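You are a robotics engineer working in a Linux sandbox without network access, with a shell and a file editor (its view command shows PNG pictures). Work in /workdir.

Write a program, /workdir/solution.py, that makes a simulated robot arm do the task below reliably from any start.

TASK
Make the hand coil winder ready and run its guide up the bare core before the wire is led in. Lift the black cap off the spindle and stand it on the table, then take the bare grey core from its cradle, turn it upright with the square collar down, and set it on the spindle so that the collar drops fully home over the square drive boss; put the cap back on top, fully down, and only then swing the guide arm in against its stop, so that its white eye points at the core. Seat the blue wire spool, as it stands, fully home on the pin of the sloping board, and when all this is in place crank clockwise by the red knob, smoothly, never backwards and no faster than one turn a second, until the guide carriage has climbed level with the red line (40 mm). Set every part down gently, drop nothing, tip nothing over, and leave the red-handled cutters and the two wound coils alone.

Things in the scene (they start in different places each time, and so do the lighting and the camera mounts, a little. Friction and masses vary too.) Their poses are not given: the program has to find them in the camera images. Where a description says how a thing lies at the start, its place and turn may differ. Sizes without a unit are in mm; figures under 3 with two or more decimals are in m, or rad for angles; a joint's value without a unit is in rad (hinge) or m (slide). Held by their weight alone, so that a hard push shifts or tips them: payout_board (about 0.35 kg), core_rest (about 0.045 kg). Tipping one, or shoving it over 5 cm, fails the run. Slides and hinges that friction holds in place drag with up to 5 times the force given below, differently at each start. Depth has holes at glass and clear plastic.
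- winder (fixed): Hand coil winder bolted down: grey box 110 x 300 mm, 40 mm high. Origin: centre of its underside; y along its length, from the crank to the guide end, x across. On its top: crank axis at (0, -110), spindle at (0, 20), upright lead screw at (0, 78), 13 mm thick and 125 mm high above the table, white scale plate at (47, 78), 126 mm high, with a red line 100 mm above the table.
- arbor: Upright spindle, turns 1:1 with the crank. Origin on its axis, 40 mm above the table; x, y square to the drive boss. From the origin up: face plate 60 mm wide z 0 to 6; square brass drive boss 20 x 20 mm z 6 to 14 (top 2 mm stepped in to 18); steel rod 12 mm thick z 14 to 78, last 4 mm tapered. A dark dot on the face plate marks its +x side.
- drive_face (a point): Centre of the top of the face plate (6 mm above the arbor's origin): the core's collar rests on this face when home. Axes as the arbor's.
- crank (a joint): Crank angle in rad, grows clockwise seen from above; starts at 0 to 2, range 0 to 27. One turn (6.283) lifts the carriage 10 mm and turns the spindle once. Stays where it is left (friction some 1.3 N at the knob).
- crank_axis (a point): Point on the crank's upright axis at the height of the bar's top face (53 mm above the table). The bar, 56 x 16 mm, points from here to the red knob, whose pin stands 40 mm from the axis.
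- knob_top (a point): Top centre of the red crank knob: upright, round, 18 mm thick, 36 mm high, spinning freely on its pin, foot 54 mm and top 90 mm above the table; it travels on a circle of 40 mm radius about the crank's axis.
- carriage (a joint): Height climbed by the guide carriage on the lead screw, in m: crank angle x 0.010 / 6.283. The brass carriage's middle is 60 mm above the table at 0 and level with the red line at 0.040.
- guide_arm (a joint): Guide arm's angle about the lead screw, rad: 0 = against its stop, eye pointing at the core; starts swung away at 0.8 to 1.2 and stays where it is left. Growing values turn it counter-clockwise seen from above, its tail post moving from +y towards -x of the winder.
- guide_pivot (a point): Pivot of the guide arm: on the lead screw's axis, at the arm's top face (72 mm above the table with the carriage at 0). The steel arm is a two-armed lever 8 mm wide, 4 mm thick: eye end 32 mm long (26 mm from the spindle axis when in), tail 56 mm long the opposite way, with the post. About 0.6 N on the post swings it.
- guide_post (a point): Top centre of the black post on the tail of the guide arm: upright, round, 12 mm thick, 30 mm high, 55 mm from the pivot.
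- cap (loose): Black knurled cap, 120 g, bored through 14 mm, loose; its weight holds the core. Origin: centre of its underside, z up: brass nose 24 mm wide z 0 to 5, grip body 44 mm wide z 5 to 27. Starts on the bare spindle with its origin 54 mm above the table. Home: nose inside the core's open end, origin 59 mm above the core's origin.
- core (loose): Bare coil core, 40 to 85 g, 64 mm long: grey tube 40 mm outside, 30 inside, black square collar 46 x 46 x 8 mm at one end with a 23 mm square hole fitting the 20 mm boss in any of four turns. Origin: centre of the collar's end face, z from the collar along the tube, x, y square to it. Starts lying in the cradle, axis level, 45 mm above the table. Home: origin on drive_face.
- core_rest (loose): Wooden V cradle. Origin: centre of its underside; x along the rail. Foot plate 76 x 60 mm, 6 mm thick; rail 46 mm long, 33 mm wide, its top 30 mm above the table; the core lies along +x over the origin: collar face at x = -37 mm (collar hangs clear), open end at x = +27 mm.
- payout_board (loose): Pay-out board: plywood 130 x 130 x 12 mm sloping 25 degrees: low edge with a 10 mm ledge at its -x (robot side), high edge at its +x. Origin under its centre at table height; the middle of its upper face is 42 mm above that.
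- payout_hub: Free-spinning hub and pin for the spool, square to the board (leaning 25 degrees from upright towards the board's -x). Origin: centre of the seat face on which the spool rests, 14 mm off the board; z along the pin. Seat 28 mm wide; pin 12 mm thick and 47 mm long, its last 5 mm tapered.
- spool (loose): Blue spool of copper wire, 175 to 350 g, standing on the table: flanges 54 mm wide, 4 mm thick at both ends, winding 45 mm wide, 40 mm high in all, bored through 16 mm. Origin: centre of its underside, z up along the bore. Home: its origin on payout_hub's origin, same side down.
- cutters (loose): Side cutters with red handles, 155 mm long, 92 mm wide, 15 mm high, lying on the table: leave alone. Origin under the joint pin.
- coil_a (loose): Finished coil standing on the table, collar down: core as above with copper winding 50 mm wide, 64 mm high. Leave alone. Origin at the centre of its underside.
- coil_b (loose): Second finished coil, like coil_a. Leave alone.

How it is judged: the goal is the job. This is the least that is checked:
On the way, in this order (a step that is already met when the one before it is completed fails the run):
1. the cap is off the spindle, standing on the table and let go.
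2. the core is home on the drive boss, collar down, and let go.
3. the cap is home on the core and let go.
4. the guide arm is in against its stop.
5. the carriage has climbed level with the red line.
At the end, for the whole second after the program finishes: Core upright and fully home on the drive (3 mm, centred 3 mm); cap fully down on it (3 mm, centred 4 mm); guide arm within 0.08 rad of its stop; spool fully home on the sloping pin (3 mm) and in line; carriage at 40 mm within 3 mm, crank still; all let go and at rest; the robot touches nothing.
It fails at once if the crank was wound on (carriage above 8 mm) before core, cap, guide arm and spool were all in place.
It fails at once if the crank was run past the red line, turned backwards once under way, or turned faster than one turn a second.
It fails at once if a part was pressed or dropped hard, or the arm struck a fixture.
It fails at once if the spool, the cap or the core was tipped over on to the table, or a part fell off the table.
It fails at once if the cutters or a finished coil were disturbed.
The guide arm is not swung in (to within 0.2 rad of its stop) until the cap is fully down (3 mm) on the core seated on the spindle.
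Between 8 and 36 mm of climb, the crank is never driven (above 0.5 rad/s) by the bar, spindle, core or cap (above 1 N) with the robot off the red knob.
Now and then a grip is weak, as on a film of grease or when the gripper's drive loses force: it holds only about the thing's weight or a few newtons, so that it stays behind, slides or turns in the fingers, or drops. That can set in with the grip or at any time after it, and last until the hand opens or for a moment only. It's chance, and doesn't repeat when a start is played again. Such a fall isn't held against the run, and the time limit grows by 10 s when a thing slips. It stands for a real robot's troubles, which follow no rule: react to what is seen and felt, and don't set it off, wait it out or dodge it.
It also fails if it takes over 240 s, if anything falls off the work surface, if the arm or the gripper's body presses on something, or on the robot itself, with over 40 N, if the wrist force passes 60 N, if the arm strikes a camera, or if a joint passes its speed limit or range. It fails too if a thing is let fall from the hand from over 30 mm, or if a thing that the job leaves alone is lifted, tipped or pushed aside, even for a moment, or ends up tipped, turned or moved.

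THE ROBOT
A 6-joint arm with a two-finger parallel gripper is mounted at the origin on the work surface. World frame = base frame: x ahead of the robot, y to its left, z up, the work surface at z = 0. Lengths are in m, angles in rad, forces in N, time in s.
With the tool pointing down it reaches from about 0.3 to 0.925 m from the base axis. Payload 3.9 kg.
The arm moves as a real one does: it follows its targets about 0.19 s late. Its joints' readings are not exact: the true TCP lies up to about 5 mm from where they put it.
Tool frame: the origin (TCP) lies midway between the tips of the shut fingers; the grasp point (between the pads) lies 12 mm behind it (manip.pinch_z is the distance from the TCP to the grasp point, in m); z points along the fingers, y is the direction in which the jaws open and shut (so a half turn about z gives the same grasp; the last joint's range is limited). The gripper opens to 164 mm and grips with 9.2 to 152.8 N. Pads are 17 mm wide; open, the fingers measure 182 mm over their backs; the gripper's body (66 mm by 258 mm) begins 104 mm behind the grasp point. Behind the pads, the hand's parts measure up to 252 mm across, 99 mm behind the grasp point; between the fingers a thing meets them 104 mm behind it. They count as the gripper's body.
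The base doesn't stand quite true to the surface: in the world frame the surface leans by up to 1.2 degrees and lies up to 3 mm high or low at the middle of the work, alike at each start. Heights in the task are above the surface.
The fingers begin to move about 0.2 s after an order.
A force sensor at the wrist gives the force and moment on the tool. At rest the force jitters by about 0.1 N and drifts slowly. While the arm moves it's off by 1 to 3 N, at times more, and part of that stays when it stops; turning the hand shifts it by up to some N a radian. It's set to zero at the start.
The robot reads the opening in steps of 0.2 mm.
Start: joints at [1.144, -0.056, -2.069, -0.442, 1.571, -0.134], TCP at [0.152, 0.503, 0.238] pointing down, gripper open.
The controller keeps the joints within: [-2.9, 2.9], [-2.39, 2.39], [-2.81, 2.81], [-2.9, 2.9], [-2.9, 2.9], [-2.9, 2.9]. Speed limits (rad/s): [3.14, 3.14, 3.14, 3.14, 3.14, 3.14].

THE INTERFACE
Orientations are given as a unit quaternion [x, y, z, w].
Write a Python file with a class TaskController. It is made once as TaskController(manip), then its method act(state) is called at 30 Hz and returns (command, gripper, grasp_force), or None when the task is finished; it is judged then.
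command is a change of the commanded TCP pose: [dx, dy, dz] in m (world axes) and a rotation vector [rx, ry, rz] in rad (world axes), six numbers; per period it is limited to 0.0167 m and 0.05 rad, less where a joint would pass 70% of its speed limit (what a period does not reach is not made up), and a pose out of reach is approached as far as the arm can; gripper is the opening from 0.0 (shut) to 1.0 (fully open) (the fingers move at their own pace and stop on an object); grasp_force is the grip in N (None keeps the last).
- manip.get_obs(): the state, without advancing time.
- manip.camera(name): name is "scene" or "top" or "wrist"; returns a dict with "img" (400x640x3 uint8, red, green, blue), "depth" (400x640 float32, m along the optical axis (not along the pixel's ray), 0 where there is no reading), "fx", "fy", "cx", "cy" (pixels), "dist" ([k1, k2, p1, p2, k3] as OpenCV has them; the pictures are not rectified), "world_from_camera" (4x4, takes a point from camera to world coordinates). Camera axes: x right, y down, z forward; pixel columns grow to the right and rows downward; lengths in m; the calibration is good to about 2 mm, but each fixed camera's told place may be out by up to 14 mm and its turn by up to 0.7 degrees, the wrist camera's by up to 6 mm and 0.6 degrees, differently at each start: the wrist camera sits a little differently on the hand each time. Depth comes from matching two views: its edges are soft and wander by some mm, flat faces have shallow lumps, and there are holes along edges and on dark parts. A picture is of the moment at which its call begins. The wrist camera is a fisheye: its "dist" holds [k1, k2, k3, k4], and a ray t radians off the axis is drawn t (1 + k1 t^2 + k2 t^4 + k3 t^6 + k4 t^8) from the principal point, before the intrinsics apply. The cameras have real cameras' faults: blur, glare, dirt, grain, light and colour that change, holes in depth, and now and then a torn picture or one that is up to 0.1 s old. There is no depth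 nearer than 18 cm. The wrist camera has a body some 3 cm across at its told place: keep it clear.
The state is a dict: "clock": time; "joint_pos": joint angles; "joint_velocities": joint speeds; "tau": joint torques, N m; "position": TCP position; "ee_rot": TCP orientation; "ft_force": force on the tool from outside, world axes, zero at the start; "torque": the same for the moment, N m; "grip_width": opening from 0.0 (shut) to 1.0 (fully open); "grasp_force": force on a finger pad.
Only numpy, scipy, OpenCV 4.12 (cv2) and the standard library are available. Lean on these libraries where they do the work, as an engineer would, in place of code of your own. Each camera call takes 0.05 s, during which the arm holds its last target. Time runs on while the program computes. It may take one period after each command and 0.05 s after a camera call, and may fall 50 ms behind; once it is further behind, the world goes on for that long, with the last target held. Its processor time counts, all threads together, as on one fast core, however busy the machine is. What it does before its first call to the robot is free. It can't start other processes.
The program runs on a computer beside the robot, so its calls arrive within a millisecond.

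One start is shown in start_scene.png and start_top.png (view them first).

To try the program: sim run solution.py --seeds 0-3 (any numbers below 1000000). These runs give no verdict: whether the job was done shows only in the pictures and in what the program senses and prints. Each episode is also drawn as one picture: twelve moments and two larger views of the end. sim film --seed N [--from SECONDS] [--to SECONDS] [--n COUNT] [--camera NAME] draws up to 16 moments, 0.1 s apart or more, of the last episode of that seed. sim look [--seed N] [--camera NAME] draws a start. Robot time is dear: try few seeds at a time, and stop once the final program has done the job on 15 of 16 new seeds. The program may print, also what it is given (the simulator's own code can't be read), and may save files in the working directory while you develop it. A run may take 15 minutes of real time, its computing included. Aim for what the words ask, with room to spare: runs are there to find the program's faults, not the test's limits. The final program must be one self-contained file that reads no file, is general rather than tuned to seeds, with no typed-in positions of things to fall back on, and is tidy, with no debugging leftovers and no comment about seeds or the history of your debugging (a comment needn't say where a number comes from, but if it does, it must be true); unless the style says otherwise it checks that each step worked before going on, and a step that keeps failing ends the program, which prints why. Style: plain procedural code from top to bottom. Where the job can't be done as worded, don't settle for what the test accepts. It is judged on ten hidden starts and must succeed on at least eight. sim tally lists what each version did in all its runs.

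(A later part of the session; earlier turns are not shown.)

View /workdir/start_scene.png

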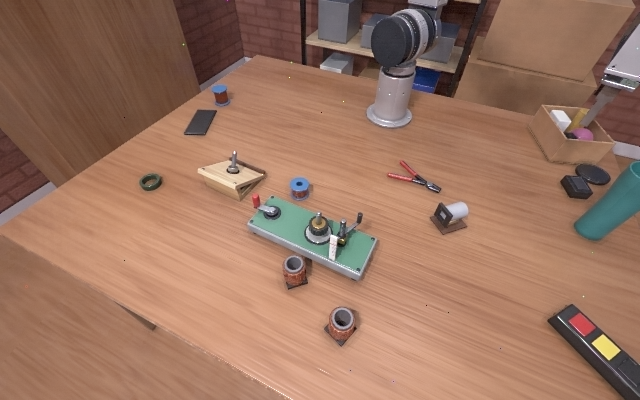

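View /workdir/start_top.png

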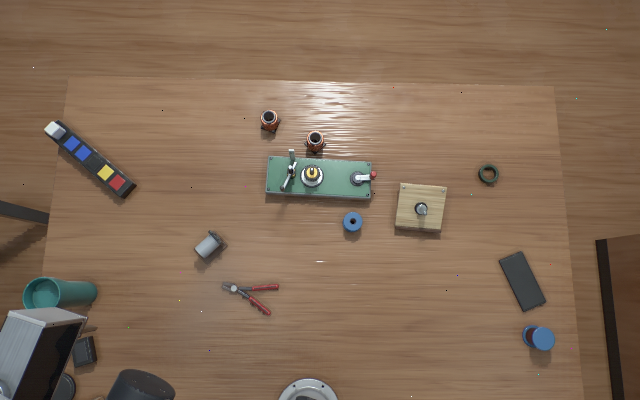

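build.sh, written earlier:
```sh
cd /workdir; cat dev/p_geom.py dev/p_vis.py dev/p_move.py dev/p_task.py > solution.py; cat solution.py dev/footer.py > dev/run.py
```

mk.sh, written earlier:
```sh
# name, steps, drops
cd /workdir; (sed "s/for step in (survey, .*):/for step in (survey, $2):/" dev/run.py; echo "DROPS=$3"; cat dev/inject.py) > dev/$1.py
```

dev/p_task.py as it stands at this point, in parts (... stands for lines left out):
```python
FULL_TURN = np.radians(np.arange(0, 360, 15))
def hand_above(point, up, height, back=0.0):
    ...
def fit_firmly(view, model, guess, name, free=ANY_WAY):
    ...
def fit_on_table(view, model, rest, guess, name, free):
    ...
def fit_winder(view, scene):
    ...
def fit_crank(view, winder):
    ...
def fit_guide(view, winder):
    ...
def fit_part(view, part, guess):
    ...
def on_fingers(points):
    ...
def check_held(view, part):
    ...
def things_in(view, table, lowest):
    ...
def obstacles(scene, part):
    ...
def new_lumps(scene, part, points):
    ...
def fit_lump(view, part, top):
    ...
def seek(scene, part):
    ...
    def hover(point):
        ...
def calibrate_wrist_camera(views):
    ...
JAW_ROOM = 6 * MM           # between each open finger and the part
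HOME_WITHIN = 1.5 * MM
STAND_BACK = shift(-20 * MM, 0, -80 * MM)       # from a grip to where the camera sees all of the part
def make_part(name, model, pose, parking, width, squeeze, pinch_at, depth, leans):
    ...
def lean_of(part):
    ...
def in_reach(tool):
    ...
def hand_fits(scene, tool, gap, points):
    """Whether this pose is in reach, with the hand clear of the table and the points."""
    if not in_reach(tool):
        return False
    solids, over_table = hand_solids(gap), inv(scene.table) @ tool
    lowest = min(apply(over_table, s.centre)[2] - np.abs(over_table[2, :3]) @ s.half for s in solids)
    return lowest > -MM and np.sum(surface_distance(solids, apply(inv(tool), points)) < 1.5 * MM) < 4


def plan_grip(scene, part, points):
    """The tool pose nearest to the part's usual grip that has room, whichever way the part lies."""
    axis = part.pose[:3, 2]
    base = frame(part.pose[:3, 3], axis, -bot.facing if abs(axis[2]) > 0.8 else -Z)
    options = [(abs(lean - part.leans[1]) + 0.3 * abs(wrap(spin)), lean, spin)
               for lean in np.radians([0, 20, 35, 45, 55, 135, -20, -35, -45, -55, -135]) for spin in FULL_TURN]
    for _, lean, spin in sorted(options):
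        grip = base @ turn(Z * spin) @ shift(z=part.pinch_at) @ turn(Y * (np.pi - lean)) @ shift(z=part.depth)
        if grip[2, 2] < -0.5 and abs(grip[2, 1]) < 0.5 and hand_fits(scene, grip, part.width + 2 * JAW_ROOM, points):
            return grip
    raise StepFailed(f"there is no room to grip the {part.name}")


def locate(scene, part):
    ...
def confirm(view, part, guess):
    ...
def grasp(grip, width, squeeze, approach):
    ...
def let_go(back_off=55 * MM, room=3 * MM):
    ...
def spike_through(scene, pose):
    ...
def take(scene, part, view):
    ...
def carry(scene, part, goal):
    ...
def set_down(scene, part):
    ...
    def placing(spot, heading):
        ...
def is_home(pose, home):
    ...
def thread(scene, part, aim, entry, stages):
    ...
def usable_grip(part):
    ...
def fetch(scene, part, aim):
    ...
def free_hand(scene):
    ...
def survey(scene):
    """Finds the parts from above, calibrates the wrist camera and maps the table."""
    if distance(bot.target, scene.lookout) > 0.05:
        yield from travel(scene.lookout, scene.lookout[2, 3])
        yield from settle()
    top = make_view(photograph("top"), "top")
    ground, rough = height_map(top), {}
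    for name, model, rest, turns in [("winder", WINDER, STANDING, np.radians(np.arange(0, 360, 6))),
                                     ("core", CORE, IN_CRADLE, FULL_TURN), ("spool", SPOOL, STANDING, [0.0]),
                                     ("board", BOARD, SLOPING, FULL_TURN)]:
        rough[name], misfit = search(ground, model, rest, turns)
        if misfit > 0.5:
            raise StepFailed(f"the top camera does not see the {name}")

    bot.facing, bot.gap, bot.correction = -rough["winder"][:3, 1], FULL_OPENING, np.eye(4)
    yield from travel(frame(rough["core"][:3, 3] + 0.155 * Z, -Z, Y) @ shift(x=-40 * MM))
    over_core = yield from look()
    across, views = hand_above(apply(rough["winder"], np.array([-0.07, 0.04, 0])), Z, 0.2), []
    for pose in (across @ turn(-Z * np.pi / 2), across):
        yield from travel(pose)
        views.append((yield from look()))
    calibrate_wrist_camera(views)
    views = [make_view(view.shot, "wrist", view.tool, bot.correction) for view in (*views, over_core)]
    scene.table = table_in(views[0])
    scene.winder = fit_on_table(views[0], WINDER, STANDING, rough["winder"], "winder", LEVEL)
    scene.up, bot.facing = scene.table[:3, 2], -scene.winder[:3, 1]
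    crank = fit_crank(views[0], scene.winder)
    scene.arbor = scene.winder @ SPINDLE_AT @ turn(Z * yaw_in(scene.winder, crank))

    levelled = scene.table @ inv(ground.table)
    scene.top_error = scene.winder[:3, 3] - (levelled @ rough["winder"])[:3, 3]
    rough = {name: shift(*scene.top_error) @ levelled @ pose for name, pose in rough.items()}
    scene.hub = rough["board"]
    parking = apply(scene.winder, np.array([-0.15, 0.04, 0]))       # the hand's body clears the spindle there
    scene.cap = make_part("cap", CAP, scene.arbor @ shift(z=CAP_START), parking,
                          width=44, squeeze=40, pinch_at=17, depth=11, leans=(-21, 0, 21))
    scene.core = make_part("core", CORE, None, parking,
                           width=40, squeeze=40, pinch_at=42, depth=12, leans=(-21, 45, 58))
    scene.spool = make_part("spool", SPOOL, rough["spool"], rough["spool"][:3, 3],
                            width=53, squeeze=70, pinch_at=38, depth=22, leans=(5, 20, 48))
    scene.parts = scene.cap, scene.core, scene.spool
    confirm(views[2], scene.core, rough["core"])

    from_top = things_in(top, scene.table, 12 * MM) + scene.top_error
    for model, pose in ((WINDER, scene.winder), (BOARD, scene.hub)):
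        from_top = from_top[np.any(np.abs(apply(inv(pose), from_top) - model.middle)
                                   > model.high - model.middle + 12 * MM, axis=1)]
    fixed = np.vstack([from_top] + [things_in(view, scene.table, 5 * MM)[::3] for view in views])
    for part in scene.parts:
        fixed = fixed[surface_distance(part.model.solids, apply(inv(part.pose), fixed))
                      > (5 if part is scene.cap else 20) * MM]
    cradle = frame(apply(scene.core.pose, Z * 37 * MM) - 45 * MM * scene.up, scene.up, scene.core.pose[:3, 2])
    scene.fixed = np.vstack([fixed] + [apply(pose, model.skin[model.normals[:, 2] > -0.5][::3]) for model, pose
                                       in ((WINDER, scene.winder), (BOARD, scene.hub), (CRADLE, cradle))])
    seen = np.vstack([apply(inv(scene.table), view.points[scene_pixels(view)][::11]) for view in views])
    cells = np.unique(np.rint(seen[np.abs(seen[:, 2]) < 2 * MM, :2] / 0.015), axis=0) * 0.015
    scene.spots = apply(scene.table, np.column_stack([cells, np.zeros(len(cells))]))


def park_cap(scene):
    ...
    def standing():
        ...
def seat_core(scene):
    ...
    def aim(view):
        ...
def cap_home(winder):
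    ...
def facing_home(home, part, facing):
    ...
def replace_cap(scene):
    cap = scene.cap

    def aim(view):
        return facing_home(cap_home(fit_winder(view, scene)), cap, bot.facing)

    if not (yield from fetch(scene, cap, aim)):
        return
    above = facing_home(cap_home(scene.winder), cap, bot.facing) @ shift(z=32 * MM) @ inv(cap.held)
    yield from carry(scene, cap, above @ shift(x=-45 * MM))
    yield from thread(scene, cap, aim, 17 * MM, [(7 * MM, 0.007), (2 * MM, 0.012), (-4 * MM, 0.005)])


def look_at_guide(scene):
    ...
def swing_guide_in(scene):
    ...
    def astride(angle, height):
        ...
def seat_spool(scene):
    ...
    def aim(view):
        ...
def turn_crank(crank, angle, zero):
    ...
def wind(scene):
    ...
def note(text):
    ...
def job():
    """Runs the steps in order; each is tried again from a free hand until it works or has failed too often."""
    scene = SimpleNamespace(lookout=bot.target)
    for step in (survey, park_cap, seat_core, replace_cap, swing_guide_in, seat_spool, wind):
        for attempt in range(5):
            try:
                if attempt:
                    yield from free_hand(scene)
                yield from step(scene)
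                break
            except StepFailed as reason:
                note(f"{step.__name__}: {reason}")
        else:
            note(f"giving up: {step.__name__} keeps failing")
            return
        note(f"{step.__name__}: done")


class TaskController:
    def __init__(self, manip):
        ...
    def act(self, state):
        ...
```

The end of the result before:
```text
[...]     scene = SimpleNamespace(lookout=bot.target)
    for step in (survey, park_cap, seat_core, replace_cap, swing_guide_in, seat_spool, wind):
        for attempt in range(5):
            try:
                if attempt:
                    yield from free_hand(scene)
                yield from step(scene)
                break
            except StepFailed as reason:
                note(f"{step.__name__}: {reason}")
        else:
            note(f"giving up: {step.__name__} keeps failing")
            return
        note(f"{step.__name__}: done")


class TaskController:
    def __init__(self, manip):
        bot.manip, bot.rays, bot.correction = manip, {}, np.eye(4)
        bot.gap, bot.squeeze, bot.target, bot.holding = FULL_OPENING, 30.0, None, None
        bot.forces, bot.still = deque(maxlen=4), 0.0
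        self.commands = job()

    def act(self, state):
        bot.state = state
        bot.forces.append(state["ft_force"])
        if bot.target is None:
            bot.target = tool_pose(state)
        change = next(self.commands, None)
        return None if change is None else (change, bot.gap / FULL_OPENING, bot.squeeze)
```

```bash
cd /workdir && sed -n 285,372p dev/p_task.py; cat dev/footer.py dev/inject.py dev/mk.sh dev/rev.py; sim tally
```

View /workdir/start_scene.png

```text
    view = yield from look()
    try:
        check_held(view, part)
        came_along = distance(part.held, expected) < 3.5 * MM and grip_is_firm()
    except StepFailed:
        came_along = False
    if not came_along:
        bot.holding = None
        yield from slide(-way_out, [(7 * MM, 0.008)], (yield from resting_force()))
        yield from open_jaws(part.width + 2 * JAW_ROOM)
        raise StepFailed(f"the {part.name} is not firmly held")
    if length > 7 * MM and (yield from slide(way_out, [(length - 7 * MM, 0.06)], zero, 8.0)):
        raise StepFailed(f"the {part.name} is stuck")


def carry(scene, part, goal):
    """Takes the hand to goal, with the part no higher than what lies on the way demands."""
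    start, points = bot.target[:2, 3], obstacles(scene, part)
    path = goal[:2, 3] - start
    share = np.clip((points[:, :2] - start) @ path / (path @ path + 1e-9), 0, 1)
    on_the_way = np.linalg.norm(points[:, :2] - start - share[:, None] * path, axis=1) < 65 * MM
    skin = apply(part.held, part.model.skin[part.model.few])
    turning = np.linalg.norm(rotvec_between(bot.target, goal)) > 0.6
    hang = max(np.linalg.norm(skin, axis=1).max() if turning else 0.0,
               *(-(skin @ tool[2, :3]).min() for tool in (bot.target, goal)))
    height = points[on_the_way, 2].max(initial=0.03) + hang + 12 * MM
    yield from travel(goal, max(height, 0.12 if turning else 0.0), 0.3)


def set_down(scene, part):
    """Stands the held part on clear table, and lets go.  If it is held too far from
    upright for that, it is laid on its side, from where a second grip can stand it up."""
    def placing(spot, heading):
        lean = lean_of(part)
        tilt = lean if abs(lean) < np.radians(62) else lean - np.sign(lean) * np.pi / 2
        tool = frame(spot, scene.up, -bot.facing) @ turn(Z * heading) @ turn(Y * (np.pi - tilt))
        skin = apply(tool @ part.held, part.model.skin[part.model.few])
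        middle = apply(tool @ part.held, part.model.middle)
        return shift(*(spot - middle)[:2], spot[2] - skin[:, 2].min()) @ tool

    points = obstacles(scene, part)
    spots = scene.spots[cKDTree(points[:, :2]).query(scene.spots[:, :2])[0] > 55 * MM]
    spots = spots[np.argsort(np.linalg.norm((spots - part.parking)[:, :2], axis=1))]
    choices = ((spot, heading) for spot in spots[:150] for heading in (0, -0.8, 0.8, np.pi))
    place = next((c for c in choices if hand_fits(scene, placing(*c), part.width + 2 * JAW_ROOM, points)), None)
    if place is None:
        raise StepFailed(f"there is no clear place for the {part.name}")
    yield from carry(scene, part, shift(z=30 * MM) @ placing(*place))
    speed = 0.04
    for _ in range(3):
        view = yield from look()
        try:
            if check_held(view, part):
                break
        except StepFailed:
            speed = 0.008       # its place in the hand is unknown, so feel for the table
            break
        yield from move(shift(z=20 * MM) @ placing(*place), 0.1)
    zero = yield from resting_force()
    drop = bot.target[2, 3] - placing(*place)[2, 3]
    yield from move(shift(z=drop) @ placing(*place), 0.1)
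    yield from slide(-scene.up, [(drop - 2.5 * MM, speed), (drop + 8 * MM, 0.005)], zero)
    part.pose = tool_pose(bot.state) @ part.held
    yield from let_go()
    confirm((yield from look()), part, part.pose)


def is_home(pose, home):
    x, y, z = apply(inv(home), pose[:3, 3])
    return abs(z) < HOME_WITHIN and np.hypot(x, y) < 3 * MM and angle_between(pose[:3, 2], home[:3, 2]) < 0.07


def thread(scene, part, aim, entry, stages):
    """Lowers the held part over a rod to its home, lets go and checks it.  aim measures that home
    in a view.  The descent begins entry above it; stages are (height, speed down to there)."""
    nudges = [(0, 0), (0, 0), (1.3, 0), (-1.3, 0), (0, 1.3), (0, -1.3), (0, 0)]     # in mm, one for each try
    bumped = False
    for x, y in nudges:
        view = yield from look()
        steady = check_held(view, part)
        part.home = aim(view)
        axis, place = part.home[:3, 2], apply(inv(part.home), (view.tool @ part.held)[:3, 3])
        height, beside = place[2], np.hypot(place[0], place[1]) > 8 * MM
        if height < HOME_WITHIN and not beside:
            break
        if not usable_grip(part):
            raise StepFailed(f"the {part.name} has turned too far in the fingers")
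        rise = max(3 * MM if bumped else 0.0, entry - height if beside else 0.0)

# ======== dev recorder
import pickle as _pk, time as _tm, traceback as _tb, sys as _sys
_L=dict(log=[],shots=[],fits=[],notes=[])
_photo=photograph; _raw=[]
class _M:
    def __init__(s,m): s.m=m; s.get_obs=m.get_obs; s.pinch_z=m.pinch_z
    def camera(s,n): r=s.m.camera(n); _raw.append(r); return r
def photograph(name):
    _raw.clear(); t=_tm.time(); s=_photo(name); _L.setdefault('wall',[]).append((bot.state['clock'],t,_tm.time()-t)); _L['shots'].append((name,dict(bot.manip.get_obs()),s)); s['_i']=len(_L['shots'])-1; return s
_refine=refine
def refine(view,model,pose,*a,**k):
    out=_refine(view,model,pose,*a,**k)
    nm=[n for n,v in globals().items() if v is model][0]
    _L['fits'].append((view.shot['_i'],nm,pose,out,view.camera,view.tool,bot.state['clock'])); return out
_note=note
def note(t): _L['notes'].append((bot.state['clock'],t)); _note(t)
_TC=TaskController
class TaskController(_TC):
    def __init__(self,m): _TC.__init__(self,_M(m))
    def act(self,state):
        try: r=_TC.act(self,state)
        except Exception: print(_tb.format_exc()); r=None
        names=[]; g=self.commands
        while g is not None and getattr(g,'gi_frame',None) is not None: names.append(g.gi_code.co_name); g=g.gi_yieldfrom
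        _L['log'].append((dict(state),bot.target.copy(),bot.gap,bot.squeeze,'/'.join(names[1:])))
        if r is None or len(_L['log'])%600==0:
            if not hasattr(self,'f'): self.f='/workdir/data/r_%d_%d'%(_tm.time(),int(abs(_L['shots'][0][2]['world_from_camera'][0,3])*1e6))
            new=_L['shots'][getattr(self,'n',0):]; self.n=len(_L['shots'])
            with open(self.f+'.shots%03d'%(self.n-len(new)),'ab') as f: _pk.dump(new,f)
            _L['corr']=bot.correction
            _pk.dump({k:v for k,v in _L.items() if k!='shots'},open(self.f+'.pkl','wb'))
            if r is None: print('saved',self.f)
        return r

# ======== dev: drop things behind the program's back
_TC2=TaskController
class TaskController(_TC2):
    t0=None; until=0
    def act(self,state):
        r=_TC2.act(self,state)
        if r is None: return r
        where=_L['log'][-1][4]; t=state['clock']
        if DROPS and self.t0 is None and DROPS[0][0] in where: self.t0=t
        if self.t0 is not None and t>=self.t0+DROPS[0][1]:
            note('INJECT %s at %s'%(DROPS.pop(0),np.round(state['position'],3))); self.t0=None; self.until=t+.17; self.g=state['grip_width']+.03
        if t<self.until: r=(r[0],self.g,r[2])
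        return r
# name, steps, drops
cd /workdir; (sed "s/for step in (survey, .*):/for step in (survey, $2):/" dev/run.py; echo "DROPS=$3"; cat dev/inject.py) > dev/$1.py
import sys,pickle,glob,os; sys.path.insert(0,'dev'); sys.path.insert(0,'.')
import numpy as np, cv2, viz, solution as S
from solution import *
np.set_printoptions(precision=2,suppress=True,linewidth=170)
bot.rays={}
def load(f=-1):
    if isinstance(f,int): f=sorted(glob.glob('data/r_*.pkl'))[f][:-4]
    L=pickle.load(open(f+'.pkl','rb')); L['shots']=[]
    for g in sorted(glob.glob(f+'.shots*')):
        h=open(g,'rb')
        while True:
            try: L['shots']+=pickle.load(h)
            except Exception: break
    return L
def view_of(L,i,cam=None):
    n,st,s=L['shots'][i]
    if n!='wrist': return make_view(s,n)
    return make_view(s,n,tool_pose(st),L['corr'])
def fits(L,path='pics/a.png',t0=0,t1=999,size=300,n=6):
    ims=[]; F=L['fits']
    for k,(i,nm,p0,p1,cam,tool,t) in enumerate(F):
        if not t0<=t<=t1 or (k+1<len(F) and F[k+1][:2]==(i,nm)): continue
        if not hasattr(S,nm): continue
        v=view_of(L,i); m=getattr(S,nm)
        if nm=='OPEN_FINGERS': continue
        im=viz.overlay(S,v,[(m,p1)],size); su=support(v,m,p1)
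        cv2.putText(im,'%d %s %.0fs %.2f/%.2f'%(i,nm,t,*su),(3,14),0,.45,(255,255,255),1,cv2.LINE_AA); ims.append(im)
        print('%5.1f %2d %-7s'%(t,i,nm),p1[:3,3]*1000,'z',np.degrees(p1[:2,2]),'yaw %.1f'%np.degrees(yaw_in(np.eye(4),p1)),'tool',(inv(tool)@p1)[:3,3]*1000,np.degrees((inv(tool)@p1)[:2,2]),np.array(su))
    viz.sheet(ims,n,path)
def phases(L,t0=0,t1=999):
    import itertools
    for k,g in itertools.groupby(L['log'],lambda l:l[4].replace('/command','').replace('/pause','').replace('/settle','')):
        g=list(g); F=np.array([l[0]['ft_force'] for l in g]); t=g[0][0]['clock']
        if t0<=t<=t1: print('%6.1f %4.1f %-52s'%(t,g[-1][0]['clock']-t,k),'F',F.min(0).round(1),F.max(0).round(1),'gap %.1f %.1f'%(g[-1][0]['grip_width']*164,g[-1][0]['grasp_force']))
def trace(L,t0,t1,k=1):
    for l in L['log'][::k]:
        s=l[0]
        if t0<=s['clock']<=t1: print('%.2f'%s['clock'],s['position']*1000,(l[1][:3,3]-s['position'])*1000,s['ft_force'],s['torque'],'%.1f %.1f'%(s['grip_width']*164,s['grasp_force']),l[4][-25:])
def plot(L,path='pics/f.png',t0=0,t1=None):
    t=np.array([l[0]['clock'] for l in L['log']]); t1=t1 or t[-1]; W=1600; im=np.full((620,W,3),255,np.uint8); x=(t-t0)/(t1-t0)*W
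    F=np.array([l[0]['ft_force'] for l in L['log']])
    for v in range(-15,16,5): cv2.line(im,(0,200-v*12),(W,200-v*12),(220,220,220))
    for s in np.arange(np.ceil(t0),t1,10 if t1-t0>40 else 1): X_=int((s-t0)/(t1-t0)*W); cv2.line(im,(X_,0),(X_,620),(220,220,220)); cv2.putText(im,'%d'%s,(X_,410),0,.4,(0,0,0))
    pl=lambda y,c:cv2.polylines(im,[np.c_[x,y].astype(np.int32)],False,c)
    for a,c in enumerate([(0,0,255),(0,160,0),(255,0,0)]): pl(200-F[:,a]*12,c)
    pl(610-np.array([l[0]['grasp_force'] for l in L['log']])*2,(0,0,200)); pl(610-np.array([l[0]['grip_width'] for l in L['log']])*328,(0,140,0)); pl(610-np.array([l[0]['position'][2] for l in L['log']])*800,(200,0,0))
    cv2.imwrite(path,im)
version 1, dev/probe1.py: 1 runs, on seeds 1; peak wrist force 2 N, highest fall 0 mm, largest shift of a thing to be left alone 0 mm
version 2, dev/run.py: 1 runs, on seeds 1; peak wrist force 6 N, highest fall 0 mm, largest shift of a thing to be left alone 0 mm
version 3, dev/run.py: 2 runs, on seeds 2-3; peak wrist force 11 N, highest fall 21 mm, largest shift of a thing to be left alone 0 mm
version 4, dev/run.py: 2 runs, on seeds 4-5; peak wrist force 14 N, highest fall 0 mm, largest shift of a thing to be left alone 0 mm
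version 5, dev/run.py: 3 runs, on seeds 5-7; peak wrist force 13 N, highest fall 0 mm, largest shift of a thing to be left alone 0 mm
version 6, dev/tA.py: 1 runs, on seeds 7; peak wrist force 2 N, highest fall 92 mm, largest shift of a thing to be left alone 0 mm
version 7, dev/tC.py: 1 runs, on seeds 9; peak wrist force 2 N, highest fall 36 mm, largest shift of a thing to be left alone 0 mm
version 8, dev/tB.py: 1 runs, on seeds 8; peak wrist force 4 N, highest fall 78 mm, largest shift of a thing to be left alone 0 mm
The program as it stands hasn't run.
```

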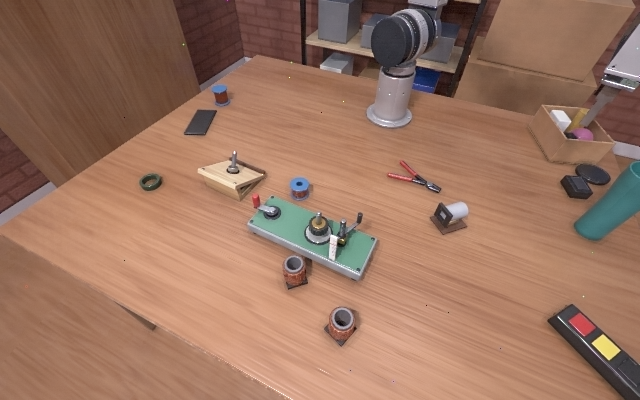

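```bash
cd /workdir && cat > /tmp/e.py <<'EOF'
exec(open('dev/sub.py').read())
sub('dev/p_task.py',
("return lowest > -MM and","return lowest > MM and"),
('''    options = [(abs(lean - part.leans[1]) + 0.3 * abs(wrap(spin)), lean, spin)
               for lean in np.radians([0, 20, 35, 45, 55, 135, -20, -35, -45, -55, -135]) for spin in FULL_TURN]
    for _, lean, spin in sorted(options):
        grip = base @ turn(Z * spin) @ shift(z=part.pinch_at) @ turn(Y * (np.pi - lean)) @ shift(z=part.depth)
''','''    options = [(abs(lean - part.leans[1]) + 0.3 * abs(wrap(spin)) - depth / part.depth, lean, spin, depth)
               for lean in np.radians([0, 20, 35, 45, 55, 135, -20, -35, -45, -55, -135])
               for spin in FULL_TURN for depth in (part.depth, 0.6 * part.depth)]
    for _, lean, spin, depth in sorted(options):
        grip = base @ turn(Z * spin) @ shift(z=part.pinch_at) @ turn(Y * (np.pi - lean)) @ shift(z=depth)
'''),
("pinch_at=17, depth=11, leans=(-21, 0, 21))","pinch_at=14, depth=8, leans=(-21, 0, 50))"),
("yield from carry(scene, cap, above @ shift(x=-45 * MM))","yield from carry(scene, cap, shift(*(-45 * MM * bot.facing)) @ above)"),
)
EOF
python3 /tmp/e.py && sh dev/build.sh && cat > /tmp/t.py <<'EOF'
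exec(open('dev/rev.py').read())
import time
L=load('data/r_1799223155_325555')
W=[f for f in L['fits'] if f[1]=='WINDER'][-1][3]; C=[f for f in L['fits'] if f[1]=='CAP'][-1][3]
print(W[:3,3],W[:3,1],C[:3,3],C[:3,2])
T=W.copy(); bot.facing=-W[:3,1]
sc=SimpleNamespace(table=T,up=T[:3,2],winder=W)
pts=apply(W,WINDER.skin[WINDER.normals[:,2]>-.5][::3])
cap=make_part("cap", CAP, C, None,width=44, squeeze=40, pinch_at=14, depth=8, leans=(-21, 0, 50))
def tryit(p):
    cap.pose=p; t=time.process_time()
    try:
        g=plan_grip(sc,cap,pts); cap.held=inv(g)@p; r='%4.0f'%np.degrees(lean_of(cap))
    except StepFailed: r='  --'
    return r+'(%.2f)'%(time.process_time()-t)
print(tryit(C))
for x in (-.25,-.2,-.15,-.1,-.085,.085,.12,.2):
    print(x,[tryit(W@shift(x,y,.027)@turn(Y*np.pi)) for y in (-.2,-.1,0,.04,.1,.2)])
print('lying')
for x in (-.25,-.2,-.15,-.1,.12,.2):
    print(x,[tryit(W@shift(x,.04,.022)@turn(Z*a)@turn(Y*np.pi/2)@shift(z=-.015)) for a in np.arange(8)*np.pi/4])
EOF
python3 /tmp/t.py
```

```text
[ 0.66 -0.02  0.01] [ 0.08  1.   -0.01] [0.44 0.04 0.03] [ 0.   -0.01 -1.  ]
-135(0.04)
-0.25 ['-135(0.07)', '-135(0.07)', '-135(0.07)', '-135(0.06)', '-135(0.07)', '-135(0.07)']
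-0.2 ['-135(0.07)', '-135(0.06)', '-135(0.07)', '-135(0.07)', '-135(0.07)', '-135(0.07)']
-0.15 ['-135(0.07)', '-135(0.07)', '-135(0.07)', '-135(0.08)', '-135(0.08)', '-135(0.09)']
-0.1 ['-135(0.08)', ' 135(0.13)', ' 135(0.11)', '-135(0.09)', '-135(0.07)', '-135(0.06)']
-0.085 ['-135(0.06)', '-135(0.21)', '-135(0.15)', '-135(0.17)', '-135(0.17)', '-135(0.07)']
0.085 ['-135(0.06)', '  --(0.29)', '  --(0.29)', '  --(0.29)', '  --(0.31)', '-135(0.07)']
0.12 ['-135(0.06)', ' 135(0.07)', ' 135(0.07)', '-135(0.07)', '-135(0.07)', '-135(0.07)']
0.2 ['-135(0.06)', '-135(0.07)', '-135(0.07)', '-135(0.08)', '-135(0.07)', ' 135(0.08)']
lying
-0.25 [' -45(0.09)', '  55(0.03)', '  35(0.02)', ' 135(0.08)', ' 135(0.07)', ' 135(0.07)', '  35(0.01)', '  55(0.02)']
-0.2 [' -55(0.13)', '  55(0.03)', '  35(0.01)', '  35(0.03)', '  --(0.11)', ' 135(0.08)', '  35(0.01)', '  45(0.02)']
-0.15 [' -55(0.09)', ' -55(0.14)', '  35(0.01)', '  35(0.01)', '  --(0.10)', '  55(0.04)', '  35(0.01)', ' -55(0.19)']
-0.1 ['  --(0.17)', ' 135(0.24)', '  55(0.06)', '  35(0.01)', '  --(0.10)', '  35(0.03)', '  55(0.04)', ' 135(0.23)']
0.12 ['  --(0.10)', ' -55(0.04)', '  35(0.01)', '  55(0.14)', '  55(0.16)', '  55(0.14)', '  35(0.01)', ' -55(0.07)']
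0.2 ['-135(0.08)', ' 135(0.06)', '  35(0.01)', '  45(0.02)', '  45(0.03)', '  45(0.03)', '  35(0.02)', ' 135(0.07)']
```

```bash
cd /workdir && cat > /tmp/e.py <<'EOF'
exec(open('dev/sub.py').read())
sub('dev/p_task.py',
('''               for lean in np.radians([0, 20, 35, 45, 55, 135, -20, -35, -45, -55, -135])
''','''               for lean in np.radians([0, 20, 35, 45, 55, 90, 135, 145, -20, -35, -45, -55, -90, -135, -145])
'''))
EOF
python3 /tmp/e.py && sh dev/build.sh && python3 /tmp/t.py | tail -18
rm -f data/r_17992196* data/r_17992204* data/r_17992213*
sh dev/mk.sh tA "park_cap, seat_core, replace_cap" "[('park_cap/set_down/carry',0.7),('replace_cap/thread/move',0.1)]"
sh dev/mk.sh tC "park_cap, seat_core" "[('seat_core/carry',2.0),('seat_core/thread/move',0.2)]"
sh dev/mk.sh tD "park_cap, seat_core, replace_cap, swing_guide_in, seat_spool, wind" "[('turn_crank',4.0)]"
(sim run dev/tA.py --seeds 7 > /tmp/A.log 2>&1 &) ; (sim run dev/tC.py --seeds 9 > /tmp/C.log 2>&1 &) ; sim run dev/tD.py --seeds 10 > /tmp/D.log 2>&1; sleep 5; tail -n 40 /tmp/A.log /tmp/C.log /tmp/D.log
```

```text
[ 0.66 -0.02  0.01] [ 0.08  1.   -0.01] [0.44 0.04 0.03] [ 0.   -0.01 -1.  ]
-135(0.04)
-0.25 [' 145(0.05)', '-145(0.06)', '-145(0.05)', '-145(0.05)', '-145(0.06)', '-145(0.06)']
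-0.2 ['-145(0.06)', '-145(0.06)', '-145(0.05)', '-145(0.05)', '-145(0.06)', '-145(0.06)']
-0.15 ['-145(0.05)', '-145(0.06)', '-145(0.07)', '-145(0.06)', '-145(0.06)', '-145(0.06)']
-0.1 ['-145(0.06)', ' 145(0.10)', ' 145(0.09)', '-145(0.08)', '-145(0.11)', '-145(0.12)']
-0.085 ['-145(0.09)', ' 145(0.28)', '-145(0.24)', '-145(0.22)', '-145(0.23)', '-145(0.07)']
0.085 ['-145(0.06)', '  --(0.79)', '  --(0.84)', '  --(0.88)', '  --(0.86)', '-145(0.07)']
0.12 ['-145(0.07)', ' 145(0.08)', ' 145(0.09)', ' 145(0.09)', '-145(0.08)', '-145(0.07)']
0.2 ['-145(0.07)', '-145(0.08)', '-145(0.07)', '-145(0.07)', '-145(0.08)', ' 145(0.08)']
lying
-0.25 [' -45(0.10)', '  55(0.03)', '  35(0.02)', '  90(0.07)', '  90(0.05)', '  90(0.06)', '  35(0.02)', '  55(0.03)']
-0.2 [' -55(0.16)', '  55(0.03)', '  35(0.01)', '  35(0.03)', '  90(0.05)', '  90(0.07)', '  35(0.02)', '  45(0.02)']
-0.15 [' -55(0.09)', '  90(0.12)', '  35(0.01)', '  35(0.01)', '  90(0.05)', '  55(0.04)', '  35(0.01)', '  90(0.12)']
-0.1 [' -90(0.17)', '  90(0.10)', '  55(0.06)', '  35(0.01)', '  90(0.05)', '  35(0.03)', '  55(0.04)', '  90(0.10)']
0.12 [' -90(0.06)', '  90(0.04)', '  35(0.01)', '  55(0.12)', '  55(0.12)', '  55(0.12)', '  35(0.01)', '  90(0.04)']
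0.2 [' -90(0.07)', '  90(0.04)', '  35(0.01)', '  45(0.03)', '  45(0.03)', '  45(0.03)', '  35(0.01)', '  90(0.04)']
==> /tmp/A.log <==
seed 7: ran (105.08 s, 5.38 s of it while the program computed)
  peaks (forces smoothed over 0.04 s; joint_speed as a share of its limit): {'wrist_N': 6.07, 'joint_speed': 0.45}
  printed:
       8.3 s  survey: done
      16.1 s  INJECT ('park_cap/set_down/carry', 0.7) at [0.619 0.008 0.15 ]
      16.8 s  park_cap: the cap slipped out of the fingers
      59.2 s  park_cap: done
      77.4 s  seat_core: done
      86.4 s  INJECT ('replace_cap/thread/move', 0.1) at [0.662 0.045 0.149]
      87.0 s  replace_cap: the cap slipped out of the fingers
     103.5 s  replace_cap: done
    saved /workdir/data/r_1799223628_325555
seed 7 drawn, picture: /workdir/pics/film_13_7.png
1 run

==> /tmp/C.log <==
seed 9: ran (65.76 s, 3.57 s of it while the program computed)
  peaks (forces smoothed over 0.04 s; joint_speed as a share of its limit): {'wrist_N': 5.97, 'joint_speed': 0.43}
  printed:
       7.8 s  survey: done
      20.4 s  park_cap: done
      28.9 s  INJECT ('seat_core/carry', 2.0) at [0.505 0.157 0.195]
      29.6 s  seat_core: the core slipped out of the fingers
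      36.1 s  seat_core: the core cannot be found
      44.6 s  seat_core: the core cannot be found
      55.8 s  seat_core: the core cannot be found
      64.2 s  seat_core: the core cannot be found
      64.2 s  giving up: seat_core keeps failing
    saved /workdir/data/r_1799223622_366673
seed 9 drawn, picture: /workdir/pics/film_15_9.png
1 run

==> /tmp/D.log <==
seed 10: ran (112.97 s, 4.76 s of it while the program computed)
  peaks (forces smoothed over 0.04 s; joint_speed as a share of its limit): {'wrist_N': 16.78, 'joint_speed': 0.44}
  printed:
       8.0 s  survey: done
      21.0 s  park_cap: done
      39.3 s  seat_core: done
      53.0 s  replace_cap: done
      62.6 s  guide arm at 0.006 rad
      62.6 s  swing_guide_in: done
      79.1 s  seat_spool: done
      91.6 s  INJECT ('turn_crank', 4.0) at [ 0.624 -0.178  0.075]
      92.3 s  wind: the knob slipped in the fingers or jammed
     111.3 s  carriage at 39.8 mm
     111.3 s  wind: done
    saved /workdir/data/r_1799223632_343827
seed 10 drawn, picture: /workdir/pics/film_14_10.png
1 run
```

View /workdir/pics/film_15_9.png

View /workdir/pics/film_13_7.png

```bash
cd /workdir && cat > /tmp/t.py <<'EOF'
exec(open('dev/rev.py').read())
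L=load('data/r_1799223622_366673')
ims=[]
for i,(n,st,s) in enumerate(L['shots']):
    print(i,n,'%.1f'%st['clock'],st['position'])
    if st['clock']>28 and len(ims)<6: ims.append(s['img'][...,::-1].copy())
cv2.imwrite('pics/a.png',np.vstack([np.hstack(ims[i:i+2]) for i in (0,2,4)]))
L=load('data/r_1799223632_343827'); phases(L,85,113); trace(L,91.3,93.5,2)
EOF
python3 /tmp/t.py
```

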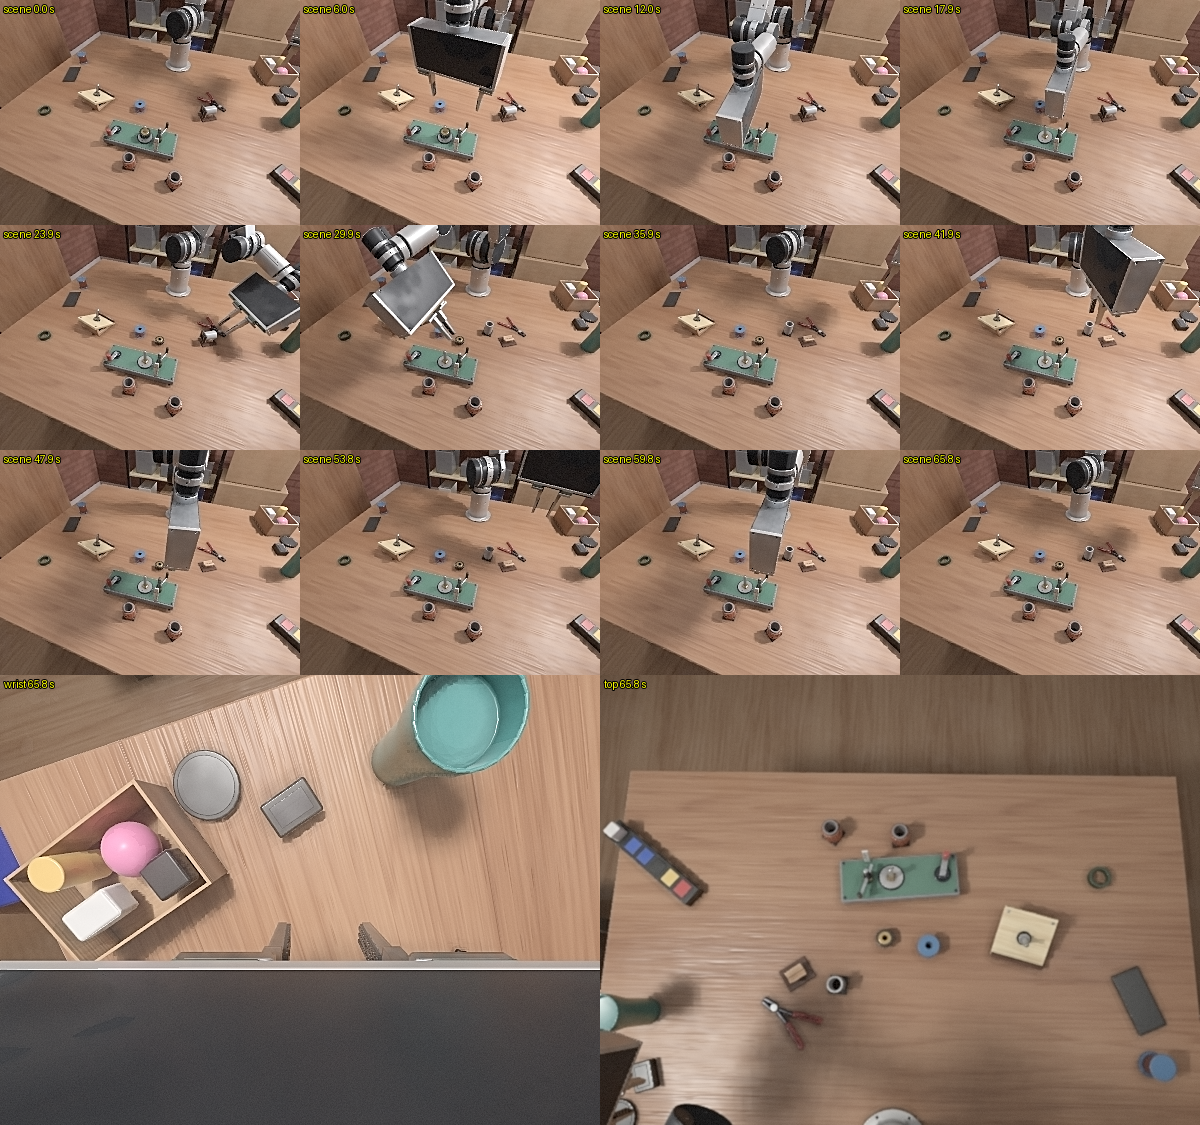

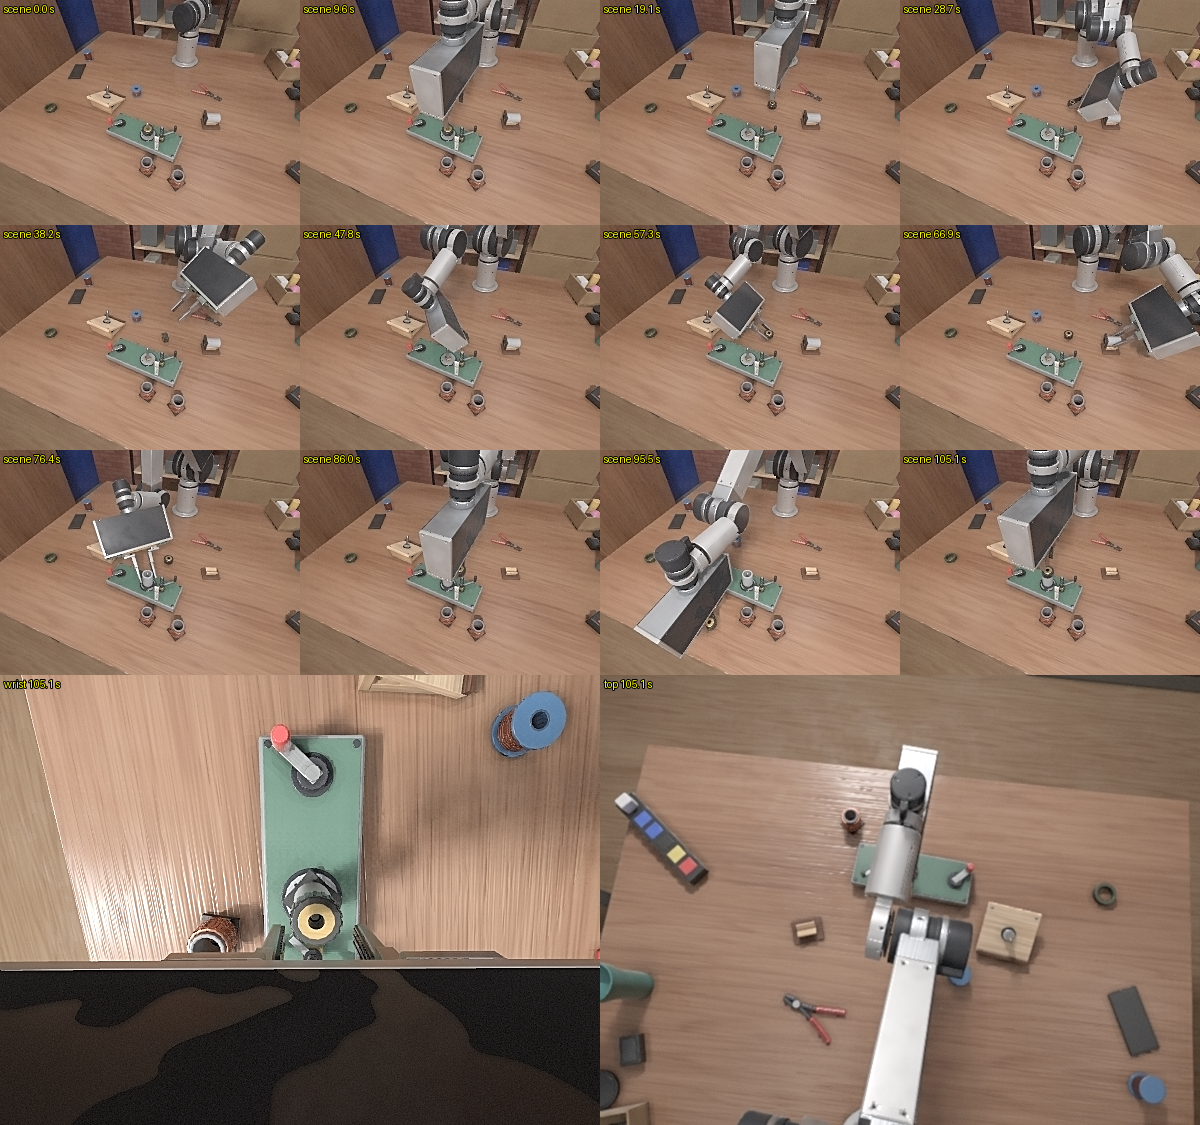

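```text
0 top 0.1 [0.15 0.5  0.24]
1 wrist 3.1 [0.43 0.19 0.2 ]
2 wrist 5.4 [0.59 0.03 0.2 ]
3 wrist 7.8 [0.59 0.03 0.2 ]
4 wrist 9.7 [0.65 0.04 0.14]
5 wrist 13.1 [0.65 0.02 0.07]
6 wrist 17.3 [0.5  0.03 0.04]
7 wrist 20.4 [0.49 0.03 0.06]
8 wrist 23.4 [0.37 0.31 0.08]
9 wrist 27.0 [0.4  0.25 0.04]
10 wrist 31.8 [0.61 0.09 0.16]
11 top 36.3 [0.15 0.5  0.24]
12 wrist 40.2 [0.61 0.09 0.16]
13 top 44.7 [0.15 0.5  0.24]
14 wrist 48.6 [0.61 0.09 0.16]
15 wrist 50.3 [0.38 0.16 0.16]
16 top 56.0 [0.15 0.5  0.24]
17 wrist 59.9 [0.61 0.09 0.16]
18 top 64.4 [0.15 0.5  0.24]
  85.4  0.2 wind/grasp/move                                      F [-0.4 -0.8  0.1] [0.6 0.3 2.2] gap 30.0 0.0
  85.7  1.2 wind/grasp/slide                                     F [-0.1 -0.7 -1.4] [1.2 0.4 2. ] gap 30.0 0.0
  86.9  0.7 wind/grasp/close_jaws                                F [-2.9 -0.2  0.1] [0.5 0.3 2.8] gap 17.2 40.0
  87.6  4.2 wind/turn_crank                                      F [-10.5  -6.   -8.9] [ 9.1  7.2 10.4] gap 17.2 40.0
  91.8  0.4 wind/turn_crank/hold                                 F [ 0.2 -1.3 -0.3] [3.5 0.8 2.9] gap 17.2 40.0
  92.3  0.3 free_hand/open_jaws/hold                             F [ 0.2 -0.6 -1.5] [ 3.7  0.2 -0.1] gap 28.0 0.0
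  92.7  0.9 free_hand/move                                       F [-0.2 -1.1 -1.6] [1.3 0.9 0.9] gap 30.0 0.0
  93.7  1.2 wind/look_at_guide/travel/move                       F [-0.5 -3.  -2.4] [3.2 1.9 1.8] gap 30.0 0.0
  94.9  0.4 wind/look_at_guide/look/hold                         F [ 0.1 -0.1 -0. ] [1.3 2.2 1.8] gap 30.0 0.0
  95.4  1.1 wind/travel/move                                     F [-3.1 -4.4 -2. ] [2.2 2.2 2.8] gap 30.0 0.0
  96.5  0.4 wind/look/hold                                       F [-0.5 -2.4 -0.8] [ 0.5 -0.3  0.6] gap 30.0 0.0
  96.9  0.6 wind/move                                            F [-0.  -1.8 -1.1] [2.2 1.7 1.7] gap 30.0 0.0
  97.6  0.4 wind/grasp/resting_force/hold                        F [-0.5 -2.  -2. ] [0.3 0.  0.7] gap 30.0 0.0
  98.0  0.2 wind/grasp/move                                      F [-0.1 -0.3  0.2] [0.4 0.3 2.1] gap 30.0 0.0
  98.3  1.2 wind/grasp/slide                                     F [-0.9 -1.3 -1.1] [1.1 0.9 0.9] gap 30.0 0.0
  99.5  0.7 wind/grasp/close_jaws                                F [-0.1 -0.5 -0.2] [ 0.5 -0.1  0.2] gap 17.2 40.0
 100.2  8.2 wind/turn_crank                                      F [-12.3  -6.8  -8.5] [ 6.8  5.8 11.3] gap 17.2 40.0
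 108.5  0.3 wind/turn_crank/hold                                 F [-3.1  1.1  2.7] [-2.2  1.7  5.9] gap 17.2 40.0
 108.8  0.3 wind/let_go/open_jaws/hold                           F [-3.3 -0.2  0.1] [0.7 1.8 6.1] gap 21.5 0.0
 109.0  0.6 wind/let_go/move                                     F [ 0.  -2.  -1.6] [1.8 0.8 1.3] gap 24.2 0.0
 109.7  1.2 wind/look_at_guide/travel/move                       F [-0.5 -3.  -1.9] [2.1 0.9 1.7] gap 30.0 0.0
 110.8  0.4 wind/look_at_guide/look/hold                         F [ 0.2 -0.3 -1.3] [0.9 3.5 0.2] gap 30.0 0.0
 111.3  0.0                                                      F [ 0.4 -0.2 -0. ] [ 0.4 -0.2 -0. ] gap 30.0 0.0
91.35 [ 647.14 -171.16   74.85] [-18.26  -6.4   -0.52] [ 3.72 -1.5   2.42] [-0.19 -0.85  0.  ] 17.2 40.0 wind/turn_crank/command
91.42 [ 641.69 -174.33   74.87] [-18.89  -3.41  -0.5 ] [ 3.94 -3.06  3.56] [-0.45 -0.87 -0.01] 17.2 40.0 wind/turn_crank/command
91.48 [ 635.88 -176.58   74.86] [-19.12  -0.4   -0.46] [ 3.38 -3.21  3.21] [-0.7  -0.83 -0.01] 17.2 40.0 wind/turn_crank/command
91.55 [ 629.87 -177.89   74.85] [-18.97   2.58  -0.42] [ 2.87 -4.06  4.17] [-0.92 -0.74 -0.01] 17.2 40.0 wind/turn_crank/command
91.62 [ 623.79 -178.27   74.84] [-18.41   5.49  -0.36] [ 2.88 -4.    4.04] [-1.16 -0.59 -0.01] 17.2 40.0 wind/turn_crank/command
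91.68 [ 617.75 -177.71   74.81] [-17.45   8.27  -0.29] [ 2.71 -4.85  5.05] [-1.33 -0.4  -0.01] 17.2 40.0 wind/turn_crank/command
91.75 [ 611.89 -176.26   74.78] [-16.11  10.9   -0.21] [ 0.95 -5.72  5.2 ] [-1.34 -0.2  -0.01] 17.2 40.0 wind/turn_crank/command
91.82 [ 606.3  -174.03   74.73] [-14.35  13.41  -0.1 ] [ 0.52 -3.34  5.11] [-0.73 -0.31 -0.01] 17.2 40.0 wind/turn_crank/command
91.88 [ 601.05 -170.39   74.34] [-9.1   9.77  0.28] [ 1.2  -1.35  1.93] [-0.19 -0.5  -0.  ] 20.6 1.0 crank/settle/hold/command
91.95 [ 596.8  -166.59   74.16] [-4.85  5.96  0.47] [ 1.79 -0.17  2.2 ] [-0.07 -0.45 -0.  ] 21.7 1.1 crank/settle/hold/command
92.02 [ 594.26 -163.98   74.17] [-2.31  3.35  0.46] [1.83 0.63 2.16] [-0.05 -0.48 -0.  ] 22.2 1.0 crank/settle/hold/command
92.08 [ 592.99 -162.47   74.21] [-1.03  1.84  0.42] [2.51 0.84 0.88] [ 0.19 -0.64 -0.01] 17.2 32.0 crank/settle/hold/command
92.15 [ 592.35 -161.64   74.21] [-0.39  1.01  0.42] [2.73 0.58 0.1 ] [ 0.05 -0.71 -0.  ] 17.2 40.0 crank/settle/hold/command
92.22 [ 592.04 -161.23   74.21] [-0.09  0.6   0.41] [3.05 0.06 0.19] [ 0.07 -0.76  0.  ] 17.2 40.0 crank/settle/hold/command
92.28 [ 591.9  -161.03   74.22] [0.05 0.4  0.41] [ 3.46  0.09 -0.31] [ 0.09 -0.79 -0.  ] 17.2 40.0 crank/settle/hold/command
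92.35 [ 591.83 -160.93   74.23] [0.12 0.3  0.4 ] [ 3.41  0.14 -0.53] [ 0.1  -0.81  0.  ] 17.2 40.0 nd/open_jaws/hold/command
92.42 [ 591.79 -160.87   74.24] [0.16 0.25 0.39] [ 3.49  0.19 -0.95] [ 0.12 -0.84  0.  ] 17.2 40.0 nd/open_jaws/hold/command
92.48 [ 591.77 -160.85   74.24] [0.18 0.22 0.38] [ 3.73  0.11 -1.27] [ 0.13 -0.87 -0.  ] 17.2 40.0 nd/open_jaws/hold/command
92.55 [ 591.71 -160.86   74.23] [0.24 0.23 0.39] [ 0.23 -0.58 -0.1 ] [-0.03  0.04 -0.  ] 19.0 0.0 nd/open_jaws/hold/command
92.62 [ 591.57 -160.82   74.16] [0.38 0.2  0.47] [ 0.39 -0.28 -0.08] [-0.01  0.02 -0.  ] 26.0 0.0 nd/open_jaws/hold/command
92.68 [ 591.57 -160.83   74.18] [0.38 0.21 0.62] [ 0.53 -0.29 -0.11] [-0.01  0.01 -0.01] 29.1 0.0 free_hand/move/command
92.75 [ 591.57 -160.86   74.21] [0.38 0.25 1.99] [ 0.4  -0.39 -0.14] [-0.02  0.01 -0.  ] 29.8 0.0 free_hand/move/command
92.82 [ 591.62 -160.9    74.41] [0.31 0.31 4.51] [ 0.42 -0.35 -0.4 ] [-0.01  0.02 -0.  ] 30.0 0.0 free_hand/move/command
92.88 [ 591.5  -160.86   75.03] [0.41 0.3  7.81] [ 0.67 -0.73 -0.43] [-0.02 -0.01 -0.  ] 30.0 0.0 free_hand/move/command
92.95 [ 590.92 -160.64   76.16] [ 0.96  0.12 11.63] [ 0.39 -0.21 -1.38] [-0.    0.04 -0.  ] 30.0 0.0 free_hand/move/command
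93.02 [ 590.92 -160.64   78.82] [ 0.93  0.18 14.71] [ 0.73 -0.27 -0.89] [-0.    0.04  0.  ] 30.0 0.0 free_hand/move/command
93.08 [ 591.17 -160.74   82.76] [ 0.65  0.33 17.02] [ 0.65 -0.44 -0.55] [-0.02  0.02 -0.  ] 30.0 0.0 free_hand/move/command
93.15 [ 591.38 -160.83   87.61] [ 0.41  0.47 18.64] [-0.02 -0.57 -1.2 ] [-0.02  0.01 -0.01] 30.0 0.0 free_hand/move/command
93.22 [ 591.53 -160.89   93.15] [ 0.22  0.59 19.5 ] [-0.19  0.21 -0.93] [-0.01  0.02 -0.01] 30.0 0.0 free_hand/move/command
93.28 [ 591.63 -160.93   99.17] [ 0.09  0.68 19.51] [ 0.18  0.12 -0.78] [-0.01  0.02 -0.01] 30.0 0.0 free_hand/move/command
93.35 [ 591.71 -160.91  105.4 ] [-0.02  0.7  18.65] [ 1.34  0.25 -0.14] [-0.    0.02 -0.  ] 30.0 0.0 free_hand/move/command
93.42 [ 591.76 -160.85  111.54] [-0.09  0.68 16.96] [ 0.97  0.46 -0.62] [-0.02  0.02 -0.01] 30.0 0.0 free_hand/move/command
93.48 [ 591.78 -160.8   117.35] [-0.13  0.65 14.5 ] [ 0.67  0.45 -0.11] [-0.02  0.02 -0.01] 30.0 0.0 free_hand/move/command
```

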